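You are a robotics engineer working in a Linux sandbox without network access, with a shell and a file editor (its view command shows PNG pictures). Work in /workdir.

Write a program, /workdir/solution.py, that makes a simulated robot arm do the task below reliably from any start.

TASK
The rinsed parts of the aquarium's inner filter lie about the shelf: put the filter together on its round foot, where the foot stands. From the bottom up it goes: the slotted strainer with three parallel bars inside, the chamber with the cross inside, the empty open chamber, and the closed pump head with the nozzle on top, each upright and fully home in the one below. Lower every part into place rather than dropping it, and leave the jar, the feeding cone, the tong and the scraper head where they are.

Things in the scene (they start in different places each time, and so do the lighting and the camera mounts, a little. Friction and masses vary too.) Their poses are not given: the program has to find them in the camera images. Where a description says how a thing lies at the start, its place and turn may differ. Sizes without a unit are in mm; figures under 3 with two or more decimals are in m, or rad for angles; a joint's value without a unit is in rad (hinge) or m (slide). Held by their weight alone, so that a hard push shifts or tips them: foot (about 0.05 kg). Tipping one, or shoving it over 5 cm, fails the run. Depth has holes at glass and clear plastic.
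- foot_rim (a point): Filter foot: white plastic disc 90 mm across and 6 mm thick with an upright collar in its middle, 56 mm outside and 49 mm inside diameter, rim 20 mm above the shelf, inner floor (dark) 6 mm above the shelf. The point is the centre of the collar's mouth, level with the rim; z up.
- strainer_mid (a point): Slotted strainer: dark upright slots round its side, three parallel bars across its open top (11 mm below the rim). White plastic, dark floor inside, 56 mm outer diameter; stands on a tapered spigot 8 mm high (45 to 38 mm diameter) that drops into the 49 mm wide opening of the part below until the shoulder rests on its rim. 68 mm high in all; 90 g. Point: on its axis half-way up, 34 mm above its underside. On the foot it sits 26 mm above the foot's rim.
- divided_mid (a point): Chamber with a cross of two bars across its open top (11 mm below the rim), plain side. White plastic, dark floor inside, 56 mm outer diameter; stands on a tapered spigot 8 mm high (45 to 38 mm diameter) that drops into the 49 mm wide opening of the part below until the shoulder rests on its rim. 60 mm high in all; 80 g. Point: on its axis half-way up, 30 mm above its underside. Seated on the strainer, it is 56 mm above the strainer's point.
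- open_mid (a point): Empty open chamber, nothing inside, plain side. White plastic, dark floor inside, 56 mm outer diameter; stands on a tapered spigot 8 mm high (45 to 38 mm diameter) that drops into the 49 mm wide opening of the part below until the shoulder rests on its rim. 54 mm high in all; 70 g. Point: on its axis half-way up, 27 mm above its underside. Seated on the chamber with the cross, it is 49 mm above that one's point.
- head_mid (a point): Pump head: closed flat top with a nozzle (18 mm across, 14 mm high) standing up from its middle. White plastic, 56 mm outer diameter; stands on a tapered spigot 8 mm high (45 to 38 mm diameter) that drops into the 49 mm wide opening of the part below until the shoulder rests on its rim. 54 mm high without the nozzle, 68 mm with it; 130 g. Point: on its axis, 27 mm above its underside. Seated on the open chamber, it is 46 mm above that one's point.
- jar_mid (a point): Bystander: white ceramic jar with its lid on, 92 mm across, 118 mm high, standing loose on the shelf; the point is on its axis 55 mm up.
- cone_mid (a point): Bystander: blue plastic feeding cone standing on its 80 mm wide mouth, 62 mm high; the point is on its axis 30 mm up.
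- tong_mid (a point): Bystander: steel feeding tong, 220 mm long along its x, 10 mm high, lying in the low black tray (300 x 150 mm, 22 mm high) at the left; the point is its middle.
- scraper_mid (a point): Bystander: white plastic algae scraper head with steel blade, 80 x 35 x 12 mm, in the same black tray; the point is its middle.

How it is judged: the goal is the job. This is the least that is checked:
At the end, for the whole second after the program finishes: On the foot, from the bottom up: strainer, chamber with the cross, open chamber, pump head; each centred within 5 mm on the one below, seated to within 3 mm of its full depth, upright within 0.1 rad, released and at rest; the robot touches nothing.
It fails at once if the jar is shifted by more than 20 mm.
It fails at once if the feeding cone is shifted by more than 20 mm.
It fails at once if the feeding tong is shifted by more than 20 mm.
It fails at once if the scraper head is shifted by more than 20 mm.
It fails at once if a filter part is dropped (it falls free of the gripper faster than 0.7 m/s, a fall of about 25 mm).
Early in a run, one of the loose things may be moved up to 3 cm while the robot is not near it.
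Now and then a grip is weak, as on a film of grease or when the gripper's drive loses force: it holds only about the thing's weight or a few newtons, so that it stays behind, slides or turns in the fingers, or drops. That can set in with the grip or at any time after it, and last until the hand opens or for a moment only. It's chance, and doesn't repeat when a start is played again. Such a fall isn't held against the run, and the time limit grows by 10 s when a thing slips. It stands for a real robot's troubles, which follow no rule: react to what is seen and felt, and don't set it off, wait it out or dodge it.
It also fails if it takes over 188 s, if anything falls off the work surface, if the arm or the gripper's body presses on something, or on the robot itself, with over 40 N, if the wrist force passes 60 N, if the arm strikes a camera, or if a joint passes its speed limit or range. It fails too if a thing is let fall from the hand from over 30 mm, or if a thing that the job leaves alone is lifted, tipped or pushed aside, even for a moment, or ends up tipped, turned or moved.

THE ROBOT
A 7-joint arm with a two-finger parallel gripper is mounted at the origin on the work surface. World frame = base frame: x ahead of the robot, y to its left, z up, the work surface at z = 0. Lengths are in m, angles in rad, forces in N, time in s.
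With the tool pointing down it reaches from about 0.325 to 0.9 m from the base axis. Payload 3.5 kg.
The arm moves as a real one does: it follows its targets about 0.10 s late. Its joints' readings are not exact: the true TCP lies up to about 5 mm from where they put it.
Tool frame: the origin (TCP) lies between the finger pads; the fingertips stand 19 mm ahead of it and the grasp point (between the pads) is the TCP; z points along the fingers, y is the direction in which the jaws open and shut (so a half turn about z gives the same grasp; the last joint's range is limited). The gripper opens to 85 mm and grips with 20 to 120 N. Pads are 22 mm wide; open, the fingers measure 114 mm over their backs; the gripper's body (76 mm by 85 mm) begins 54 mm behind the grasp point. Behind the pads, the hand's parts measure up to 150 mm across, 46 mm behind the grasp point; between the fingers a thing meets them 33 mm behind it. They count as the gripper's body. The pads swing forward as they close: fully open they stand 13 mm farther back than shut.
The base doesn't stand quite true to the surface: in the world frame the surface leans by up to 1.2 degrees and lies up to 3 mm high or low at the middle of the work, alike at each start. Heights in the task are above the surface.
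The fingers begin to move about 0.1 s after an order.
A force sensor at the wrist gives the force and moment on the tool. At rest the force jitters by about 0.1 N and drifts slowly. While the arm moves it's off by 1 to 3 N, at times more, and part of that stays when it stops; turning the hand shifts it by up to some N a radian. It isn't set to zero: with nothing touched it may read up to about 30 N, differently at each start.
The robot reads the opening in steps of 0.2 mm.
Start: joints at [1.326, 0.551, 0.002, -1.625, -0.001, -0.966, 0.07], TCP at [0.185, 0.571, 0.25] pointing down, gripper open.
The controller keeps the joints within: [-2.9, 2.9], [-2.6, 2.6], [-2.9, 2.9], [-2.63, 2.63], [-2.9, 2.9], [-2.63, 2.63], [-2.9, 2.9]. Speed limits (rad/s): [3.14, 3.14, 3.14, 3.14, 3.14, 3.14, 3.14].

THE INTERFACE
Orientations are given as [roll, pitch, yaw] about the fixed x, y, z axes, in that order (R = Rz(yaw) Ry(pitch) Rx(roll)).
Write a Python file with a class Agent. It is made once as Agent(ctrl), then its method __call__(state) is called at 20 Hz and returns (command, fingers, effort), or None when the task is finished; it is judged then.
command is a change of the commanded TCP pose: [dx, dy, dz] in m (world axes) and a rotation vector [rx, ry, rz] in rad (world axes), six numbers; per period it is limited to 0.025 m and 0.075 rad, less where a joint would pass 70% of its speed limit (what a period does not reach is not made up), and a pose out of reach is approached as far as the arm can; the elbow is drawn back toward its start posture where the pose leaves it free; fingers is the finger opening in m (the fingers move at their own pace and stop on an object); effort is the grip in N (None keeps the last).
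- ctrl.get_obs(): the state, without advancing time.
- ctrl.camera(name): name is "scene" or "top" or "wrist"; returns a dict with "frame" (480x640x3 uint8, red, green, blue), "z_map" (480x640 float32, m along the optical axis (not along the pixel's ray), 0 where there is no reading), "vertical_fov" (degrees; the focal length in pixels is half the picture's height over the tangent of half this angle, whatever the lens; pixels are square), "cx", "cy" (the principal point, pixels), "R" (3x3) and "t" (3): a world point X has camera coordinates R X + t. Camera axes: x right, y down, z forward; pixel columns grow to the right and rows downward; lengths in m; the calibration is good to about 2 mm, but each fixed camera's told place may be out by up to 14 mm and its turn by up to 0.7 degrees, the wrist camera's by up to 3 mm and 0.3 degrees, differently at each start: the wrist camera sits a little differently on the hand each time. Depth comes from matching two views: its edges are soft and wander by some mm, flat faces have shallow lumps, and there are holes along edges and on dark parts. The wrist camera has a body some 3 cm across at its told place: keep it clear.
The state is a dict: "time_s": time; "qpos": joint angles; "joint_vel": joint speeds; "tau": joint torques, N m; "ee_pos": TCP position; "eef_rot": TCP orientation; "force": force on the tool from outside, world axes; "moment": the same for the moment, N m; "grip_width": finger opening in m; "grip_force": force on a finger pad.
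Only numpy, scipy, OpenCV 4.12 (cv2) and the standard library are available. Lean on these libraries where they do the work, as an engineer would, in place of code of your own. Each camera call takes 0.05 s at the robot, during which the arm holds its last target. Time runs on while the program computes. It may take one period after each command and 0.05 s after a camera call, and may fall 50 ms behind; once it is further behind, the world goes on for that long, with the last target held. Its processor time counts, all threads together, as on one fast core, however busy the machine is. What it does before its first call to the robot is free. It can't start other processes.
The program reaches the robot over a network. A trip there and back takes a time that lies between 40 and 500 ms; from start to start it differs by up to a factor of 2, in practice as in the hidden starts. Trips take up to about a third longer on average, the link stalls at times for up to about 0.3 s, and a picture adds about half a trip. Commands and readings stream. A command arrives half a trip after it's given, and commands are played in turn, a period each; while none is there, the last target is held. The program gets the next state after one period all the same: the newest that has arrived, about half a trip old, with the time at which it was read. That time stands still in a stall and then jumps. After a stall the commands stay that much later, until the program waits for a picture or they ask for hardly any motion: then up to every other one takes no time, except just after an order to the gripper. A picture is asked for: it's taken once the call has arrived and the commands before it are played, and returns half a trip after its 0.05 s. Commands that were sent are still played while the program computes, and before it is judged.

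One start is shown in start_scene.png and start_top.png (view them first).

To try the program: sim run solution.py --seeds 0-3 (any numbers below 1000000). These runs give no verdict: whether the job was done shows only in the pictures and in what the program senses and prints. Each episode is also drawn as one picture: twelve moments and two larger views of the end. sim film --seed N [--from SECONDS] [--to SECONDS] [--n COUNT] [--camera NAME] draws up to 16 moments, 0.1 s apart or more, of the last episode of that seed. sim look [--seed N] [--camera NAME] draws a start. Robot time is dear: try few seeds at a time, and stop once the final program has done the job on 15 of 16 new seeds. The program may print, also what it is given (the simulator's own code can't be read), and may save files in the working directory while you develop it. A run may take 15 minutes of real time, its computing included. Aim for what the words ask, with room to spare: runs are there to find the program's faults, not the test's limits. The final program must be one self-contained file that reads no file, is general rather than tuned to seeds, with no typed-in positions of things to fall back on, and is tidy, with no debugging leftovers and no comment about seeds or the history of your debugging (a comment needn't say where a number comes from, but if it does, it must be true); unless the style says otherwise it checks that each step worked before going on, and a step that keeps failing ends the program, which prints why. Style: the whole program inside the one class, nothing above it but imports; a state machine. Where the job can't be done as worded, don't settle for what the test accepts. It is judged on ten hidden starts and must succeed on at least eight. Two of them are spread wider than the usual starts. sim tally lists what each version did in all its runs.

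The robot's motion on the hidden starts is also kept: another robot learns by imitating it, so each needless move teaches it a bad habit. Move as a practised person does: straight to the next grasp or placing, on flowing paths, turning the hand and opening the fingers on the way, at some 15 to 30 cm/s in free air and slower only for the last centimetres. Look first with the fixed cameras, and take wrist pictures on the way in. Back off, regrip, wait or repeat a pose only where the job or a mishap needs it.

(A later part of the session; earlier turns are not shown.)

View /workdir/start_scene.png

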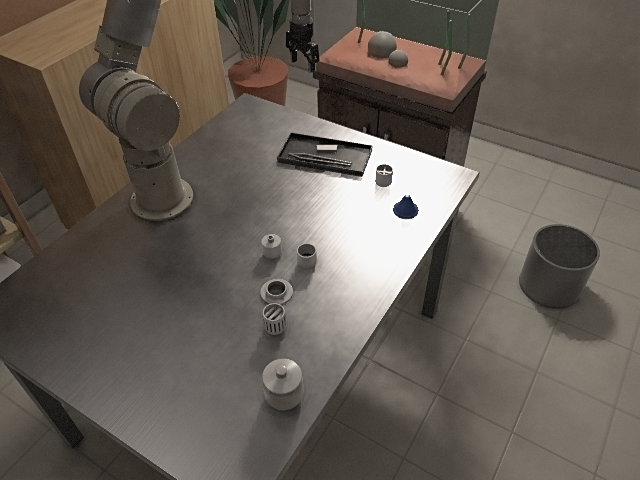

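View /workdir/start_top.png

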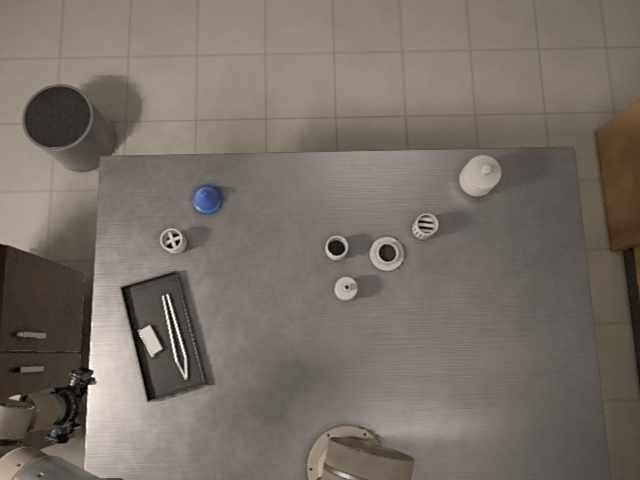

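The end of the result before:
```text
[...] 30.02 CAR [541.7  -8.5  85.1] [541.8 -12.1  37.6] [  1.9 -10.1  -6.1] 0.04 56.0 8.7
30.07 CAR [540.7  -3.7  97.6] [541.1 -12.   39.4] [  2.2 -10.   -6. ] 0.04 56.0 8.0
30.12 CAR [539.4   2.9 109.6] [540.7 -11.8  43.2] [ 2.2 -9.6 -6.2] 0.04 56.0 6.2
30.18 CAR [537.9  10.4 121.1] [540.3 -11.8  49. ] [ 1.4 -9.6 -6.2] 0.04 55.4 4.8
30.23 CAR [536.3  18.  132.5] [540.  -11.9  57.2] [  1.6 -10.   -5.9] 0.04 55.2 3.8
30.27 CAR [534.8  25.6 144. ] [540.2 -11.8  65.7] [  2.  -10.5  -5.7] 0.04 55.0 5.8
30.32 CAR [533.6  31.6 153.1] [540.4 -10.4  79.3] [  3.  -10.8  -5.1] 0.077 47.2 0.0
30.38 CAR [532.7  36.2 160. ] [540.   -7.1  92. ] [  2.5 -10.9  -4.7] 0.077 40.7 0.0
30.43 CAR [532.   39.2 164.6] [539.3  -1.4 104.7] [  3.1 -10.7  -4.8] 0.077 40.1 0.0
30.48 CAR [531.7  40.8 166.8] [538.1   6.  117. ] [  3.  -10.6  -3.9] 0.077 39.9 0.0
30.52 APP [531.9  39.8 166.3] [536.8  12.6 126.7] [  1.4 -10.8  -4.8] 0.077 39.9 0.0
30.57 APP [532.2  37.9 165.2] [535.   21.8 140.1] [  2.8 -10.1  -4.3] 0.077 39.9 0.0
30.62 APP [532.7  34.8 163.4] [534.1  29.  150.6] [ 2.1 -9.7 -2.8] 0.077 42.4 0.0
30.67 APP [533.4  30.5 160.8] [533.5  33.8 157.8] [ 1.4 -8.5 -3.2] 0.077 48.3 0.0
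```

```bash
cd /workdir; cat > droptail.py <<'E'

_Dev=Agent
class Agent(_Dev):
    done=(); t0=None; until=-1
    def _look(s):
        r=yield from super()._look()
        print('    look',round(s.obs['time_s'],1),s.kind,None if s.part is None else ((s.part.top*1e3).round(),s.part.axis.round(2),round(s.part.share,2)),r)
        return r
    def __call__(s,st):
        r=super().__call__(st)
        if r is None: return r
        if s.state=='CARRY' and s.level in DROP and s.level not in s.done and not s.shelf_axis:
            if s.t0 is None: s.t0=st['time_s']
            if st['time_s']>s.t0+0.9: s.done+=(s.level,); s.until=st['time_s']+0.2; s.t0=None; print('  FORCED DROP',st['time_s'],s.pose[:3])
        elif s.state!='CARRY': s.t0=None
        if st['time_s']<s.until: return r[0],0.068,r[2]
        return r
DROP=(0,1,2,3)
E
cat solution.py devtail.py droptail.py > drop.py; time sim run drop.py --seeds 3-5
```

```text
seed 3: ran (66.76 s, 0.49 s of it while the program computed)
  peaks (forces smoothed over 0.04 s; joint_speed as a share of its limit): {'wrist_N': 20.67, 'joint_speed': 0.51}
  printed:
        look 3.9 strainer (array([ 563., -111.,   68.]), array([-0.  , -0.01,  1.  ]), np.float64(0.94)) GRASP
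      FORCED DROP 6.525 [0.4849619  0.02098422 0.1138048 ]
      WEAK 6.88 CARRY 0.0 0.062266
    strainer: it slipped out of the hand
        stack 0 CHECK (array([451.9, 105.6]), 'dh', np.float64(0.6), np.float64(0.93), array([0., 0.]))
    strainer: it is not seated on the stack
        look 9.0 strainer (array([480., -20.,  29.]), array([ 0.2 , -0.98, -0.02]), np.float64(0.98)) GRASP
      16.2 strainer held [-13.4  -0.  -12.8] [-0.722  0.001] err [-0.2 -0.1 -0.3] home True -> RELEASE q7 -0.6
        look 18.3 strainer (array([471., -12.,  69.]), array([-0.  , -0.01,  1.  ]), np.float64(0.95)) GRASP
        stack 0 ALIGN (array([452. , 105.3]), 'dh', np.float64(0.6), np.float64(0.93), array([-0., -0.]))
      22.9 strainer held [ -0.3  -0.  -21.3] [-0.005  0.005] err [ 0.3 -0.1 -0.7] home True -> RELEASE q7 -1.1
        look 26.1 cross (array([ 534., -400.,   58.]), array([-0.  , -0.01,  1.  ]), np.float64(0.96)) GRASP
      WEAK 28.13 CARRY 5.141707662824047 0.054435000000000004
    cross: it slipped out of the hand
        look 29.5 cross (array([ 534., -399.,   58.]), array([-0.01, -0.01,  1.  ]), np.float64(0.95)) GRASP
      FORCED DROP 32.2083 [ 0.50816478 -0.2405535   0.11143051]
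      WEAK 32.57 CARRY 0.0 0.06303
    cross: it slipped out of the hand
        look 34.0 cross (array([ 513., -191.,   60.]), array([-0.01, -0.01,  1.  ]), np.float64(0.95)) GRASP
        stack 1 ALIGN (array([453. , 104.1]), 'dh', np.float64(0.1), np.float64(0.84), array([0., 0.]))
      39.1 cross held [ -1.9   0.1 -22.2] [-0.015  0.005] err [-0.4  0.2 -0.3] home True -> RELEASE q7 0.5
        look 41.4 open (array([434., 343.,  58.]), array([-0.  , -0.01,  1.  ]), np.float64(0.97)) GRASP
      FORCED DROP 44.0417 [0.44481892 0.20495421 0.19082953]
      WEAK 44.35 CARRY 0.0 0.057300000000000004
    open: it slipped out of the hand
        stack 2 CHECK (array([453.1, 100.6]), 'dh', np.float64(0.2), np.float64(0.93), array([-0.004,  0.007]))
    open: it is not seated on the stack
        look 46.2 open (array([451., 197.,  57.]), array([-0.  , -0.01,  1.  ]), np.float64(0.96)) APPROACH
        look 47.5 open (array([451., 198.,  57.]), array([-0.01, -0.01,  1.  ]), np.float64(0.96)) GRASP
        stack 2 ALIGN (array([453. , 100.1]), 'dh', np.float64(0.3), np.float64(0.89), array([0., 0.]))
      52.4 open held [ -0.3   0.  -20.7] [0.006 0.001] err [-0.1 -0.3 -0.1] home True -> RELEASE q7 0.9
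        look 54.5 head (array([718.,  87.,  56.]), array([-0.01, -0.01,  1.  ]), np.float64(0.96)) GRASP
      FORCED DROP 57.0583 [0.60281916 0.09209065 0.19759374]
      WEAK 57.41 CARRY 0.0 0.06112
    head: it slipped out of the hand
        look 58.9 head (array([588.,  94.,  56.]), array([-0.01, -0.01,  1.  ]), np.float64(0.96)) GRASP
        stack 3 ALIGN (array([453.2,  99.4]), 'dh', np.float64(0.4), np.float64(0.93), array([-0., -0.]))
      63.9 head held [ -0.    0.1 -16.5] [-0.003 -0.   ] err [-0.2 -0.1 -0. ] home True -> RELEASE q7 0.9
        stack 4 CHECK (array([452.7,  99.5]), 'dh', np.float64(0.6), np.float64(0.96), array([-0.001,  0.005]))
    The filter is assembled.
    APP0.0 GRA3.9 CAR5.6 CHE7.1 APP7.9 GRA9.0 CAR11.7 LOW13.7 REL16.2 APP17.1 GRA18.3 CAR19.9 LOW20.9 REL22.9 APP23.3 GRA26.1 CAR27.9 APP28.7 GRA29.5 CAR31.3 APP33.1 GRA34.0 CAR35.7 LOW37.5 REL39.1 APP39.5 GRA41.4 CAR43.1 CHE44.7 APP45.5 GRA47.5 CAR49.3 LOW50.7 REL52.4 APP52.7 GRA54.5 CAR56.2 APP57.9 GRA58.9 CAR60.8 LOW62.3 REL63.9 CHE64.3 DON65.0
    tag 5.057 DONE
seed 4: ran (64.22 s, 0.42 s of it while the program computed)
  peaks (forces smoothed over 0.04 s; joint_speed as a share of its limit): {'wrist_N': 12.78, 'joint_speed': 0.47}
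  printed:
        look 3.1 strainer (array([478.,  70.,  67.]), array([-0.  , -0.01,  1.  ]), np.float64(0.93)) GRASP
      FORCED DROP 5.6417 [0.54837496 0.21081621 0.13924305]
      WEAK 6.06 CARRY 4.251357573084533 0.056918
    strainer: it slipped out of the hand
        stack 0 CHECK (array([596.4, 313.8]), 'dh', np.float64(0.7), np.float64(0.92), array([-0., -0.]))
    strainer: it is not seated on the stack
        look 7.8 strainer (array([555., 234.,  68.]), array([-0.  , -0.01,  1.  ]), np.float64(0.93)) GRASP
        stack 0 ALIGN (array([596.1, 313.7]), 'dh', np.float64(0.7), np.float64(0.93), array([0., 0.]))
      12.4 strainer held [ -0.1   0.  -21.1] [-0.003  0.004] err [-0.3 -0.1 -1.2] home True -> RELEASE q7 -0.7
        look 14.8 cross (array([612., 157.,  60.]), array([-0.  , -0.01,  1.  ]), np.float64(0.94)) GRASP
      FORCED DROP 17.2083 [0.59927006 0.27977755 0.15789177]
      WEAK 17.51 CARRY 4.298760322853923 0.057109
    cross: it slipped out of the hand
        stack 2 CHECK None
    cross: it is not seated on the stack
        look 20.2 cross (array([593., 332., 128.]), array([-0.1 ,  0.64,  0.76]), np.float64(0.99)) GRASP
        stack 1 ALIGN (array([597.6, 311.3]), 'dh', np.float64(-0.2), np.float64(0.82), array([-0., -0.]))
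      25.6 cross held [  1.    0.1 -20.2] [-0.002  0.002] err [ 0.2 -0.4 -0.4] home True -> RELEASE q7 1.4
        look 28.6 open (array([ 627., -161.,   52.]), array([-0.01, -0.01,  1.  ]), np.float64(0.97)) GRASP
      FORCED DROP 31.05 [ 0.61847247 -0.01711047  0.12595525]
      WEAK 31.35 CARRY 0.0 0.061693000000000005
    open: it slipped out of the hand
        look 32.7 open (array([620.,   8.,  53.]), array([-0.01, -0.01,  1.  ]), np.float64(0.95)) GRASP
        stack 2 ALIGN (array([598.2, 310.8]), 'dh', np.float64(-0.2), np.float64(0.91), array([-0., -0.]))
      38.2 open held [  0.4   0.  -20.5] [0.    0.001] err [-0.2 -0.4 -0.3] home True -> RELEASE q7 1.4
        look 42.3 head (array([ 575., -393.,   50.]), array([-0.01, -0.01,  1.  ]), np.float64(0.96)) GRASP
      FORCED DROP 44.8917 [ 0.57862035 -0.28773236  0.17388183]
      WEAK 45.16 CARRY 0.0 0.056727
    head: it slipped out of the hand
        look 46.6 head (array([ 588., -145.,   26.]), array([0.02, 1.  , 0.01]), np.float64(0.99)) GRASP
      53.5 head held [-10.9   0.   -9.2] [-0.702 -0.002] err [-0.5 -0.6 -0.2] home True -> RELEASE q7 0.8
        look 55.7 head (array([ 571., -170.,   51.]), array([-0.01, -0.01,  1.  ]), np.float64(0.98)) GRASP
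        stack 3 ALIGN (array([598.2, 310.3]), 'dh', np.float64(-0.2), np.float64(0.93), array([0., 0.]))
      61.5 head held [ -0.5   0.  -16.1] [ 0.004 -0.002] err [-0.4  0.2 -0.5] home True -> RELEASE q7 1.5
        stack 4 CHECK (array([598.1, 310.3]), 'dh', np.float64(-0.3), np.float64(0.95), array([-0.005,  0.003]))
    The filter is assembled.
    APP0.0 GRA3.1 CAR4.7 CHE6.3 APP7.2 GRA7.8 CAR9.6 LOW10.5 REL12.4 APP12.7 GRA14.8 CAR16.3 CHE17.6 APP18.4 GRA20.2 CAR22.4 LOW23.6 REL25.6 APP25.8 GRA28.6 CAR30.1 APP31.9 GRA32.7 CAR34.5 LOW36.3 REL38.2 APP38.7 GRA42.3 CAR44.0 APP45.7 GRA46.6 CAR49.5 LOW51.4 REL53.5 APP54.4 GRA55.7 CAR57.3 LOW59.8 REL61.5 CHE61.8 DON62.5
    tag 12.493 DONE
seed 5: stopped at 65.56 s: the arm or the gripper's body pressed on something with over 40 N (gripper body on open_c4) (65.56 s, 0.91 s of it while the program computed)
  peaks (forces smoothed over 0.04 s; joint_speed as a share of its limit): {'wrist_N': 39.78, 'joint_speed': 0.7}
  printed:
        look 2.9 strainer (array([548., 273.,  69.]), array([-0.  , -0.01,  1.  ]), np.float64(0.95)) GRASP
      FORCED DROP 5.6417 [0.57532134 0.12044335 0.14387707]
      WEAK 6.06 CARRY 0.0 0.060738
    strainer: it slipped out of the hand
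        look 7.5 strainer (array([500., -28.,  57.]), array([-0.01, -0.01,  1.  ]), np.float64(0.99)) APPROACH
        look 9.9 strainer (array([476.,  80.,  28.]), array([-1.  , -0.04,  0.01]), np.float64(0.97)) APPROACH
        look 11.2 strainer (array([476.,  80.,  26.]), array([-1.  , -0.04, -0.02]), np.float64(0.98)) GRASP
      18.1 strainer held [-12.5   0.3 -11.8] [-0.737  0.021] err [ 0.4 -0.3  0. ] home True -> RELEASE q7 0.2
        look 20.4 strainer (array([474.,  90.,  67.]), array([-0.01, -0.01,  1.  ]), np.float64(0.95)) GRASP
        stack 0 ALIGN (array([ 642.6, -181.5]), 'dh', np.float64(0.7), np.float64(0.94), array([0., 0.]))
      26.0 strainer held [ -0.4  -0.1 -22.2] [0.026 0.001] err [ 0.3  0.1 -0.5] home True -> RELEASE q7 -0.4
        look 28.2 cross (array([502., -30.,  58.]), array([-0.01, -0.01,  1.  ]), np.float64(0.95)) GRASP
      FORCED DROP 30.825 [ 0.5933462 -0.1284876  0.1500958]
      WEAK 31.18 CARRY 0.0 0.060356
    cross: it slipped out of the hand
        stack 1 CHECK (array([ 649.3, -187.9]), 'dh', np.float64(0.2), np.float64(0.91), array([-0.004, -0.005]))
    cross: it is not seated on the stack
        look 32.9 cross (array([ 587., -124.,   57.]), array([-0.01, -0.01,  1.  ]), np.float64(0.93)) APPROACH
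        look 34.1 cross (array([ 587., -124.,   57.]), array([-0.01, -0.01,  1.  ]), np.float64(0.96)) GRASP
      WEAK 36.22 CARRY 6.116508123086533 0.054435000000000004
    cross: it slipped out of the hand
        look 37.2 cross (array([ 587., -124.,   57.]), array([-0.01, -0.01,  1.  ]), np.float64(0.96)) GRASP
        stack 1 ALIGN (array([ 649.3, -188.5]), 'dh', np.float64(0.2), np.float64(0.86), array([0., 0.]))
      42.2 cross held [ -0.4  -0.1 -21.7] [0.002 0.001] err [-0.1  0.   0.1] home True -> RELEASE q7 0.1
        look 44.3 open (array([ 470., -170.,   51.]), array([-0.01, -0.01,  1.  ]), np.float64(0.96)) GRASP
      FORCED DROP 46.9083 [ 0.57474826 -0.1809698   0.19522433]
      WEAK 47.27 CARRY 0.0 0.060547000000000004
    open: it slipped out of the hand
        stack 2 CHECK (array([ 651.6, -189.1]), 'dh', np.float64(0.4), np.float64(0.94), array([-0.005, -0.   ]))
    open: it is not seated on the stack
        look 49.0 open (array([ 578., -182.,   50.]), array([-0.01, -0.01,  1.  ]), np.float64(0.96)) GRASP
      WEAK 52.11 CARRY 11.647868324071169 0.054435000000000004
        stack 2 ALIGN (array([ 651.7, -188.9]), 'dh', np.float64(0.4), np.float64(0.93), array([0., 0.]))
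      55.1 open held [ -1.1  -0.1 -21.1] [0.002 0.   ] err [-0.4  0.2 -3. ] home False -> RELEASE q7 0.1
        stack 3 CHECK (array([ 651.4, -188.8]), 'dh', np.float64(0.6), np.float64(0.96), array([-0.004,  0.002]))
        look 58.5 head (array([663., 141.,  54.]), array([-0.01, -0.01,  1.  ]), np.float64(0.96)) GRASP
      FORCED DROP 61.2083 [0.6579587  0.00265103 0.18056263]
      WEAK 61.61 CARRY 0.0 0.061502
    head: it slipped out of the hand
        look 63.1 head (array([ 640., -110.,   25.]), array([-0.17, -0.98, -0.01]), np.float64(0.96)) GRASP
seed 3 drawn, picture: /workdir/pics/film_13_3.png
seed 4 drawn, picture: /workdir/pics/film_13_4.png
seed 5 drawn, picture: /workdir/pics/film_13_5.png
3 run

real	3m17.775s
user	0m0.047s
sys	0m0.011s
```

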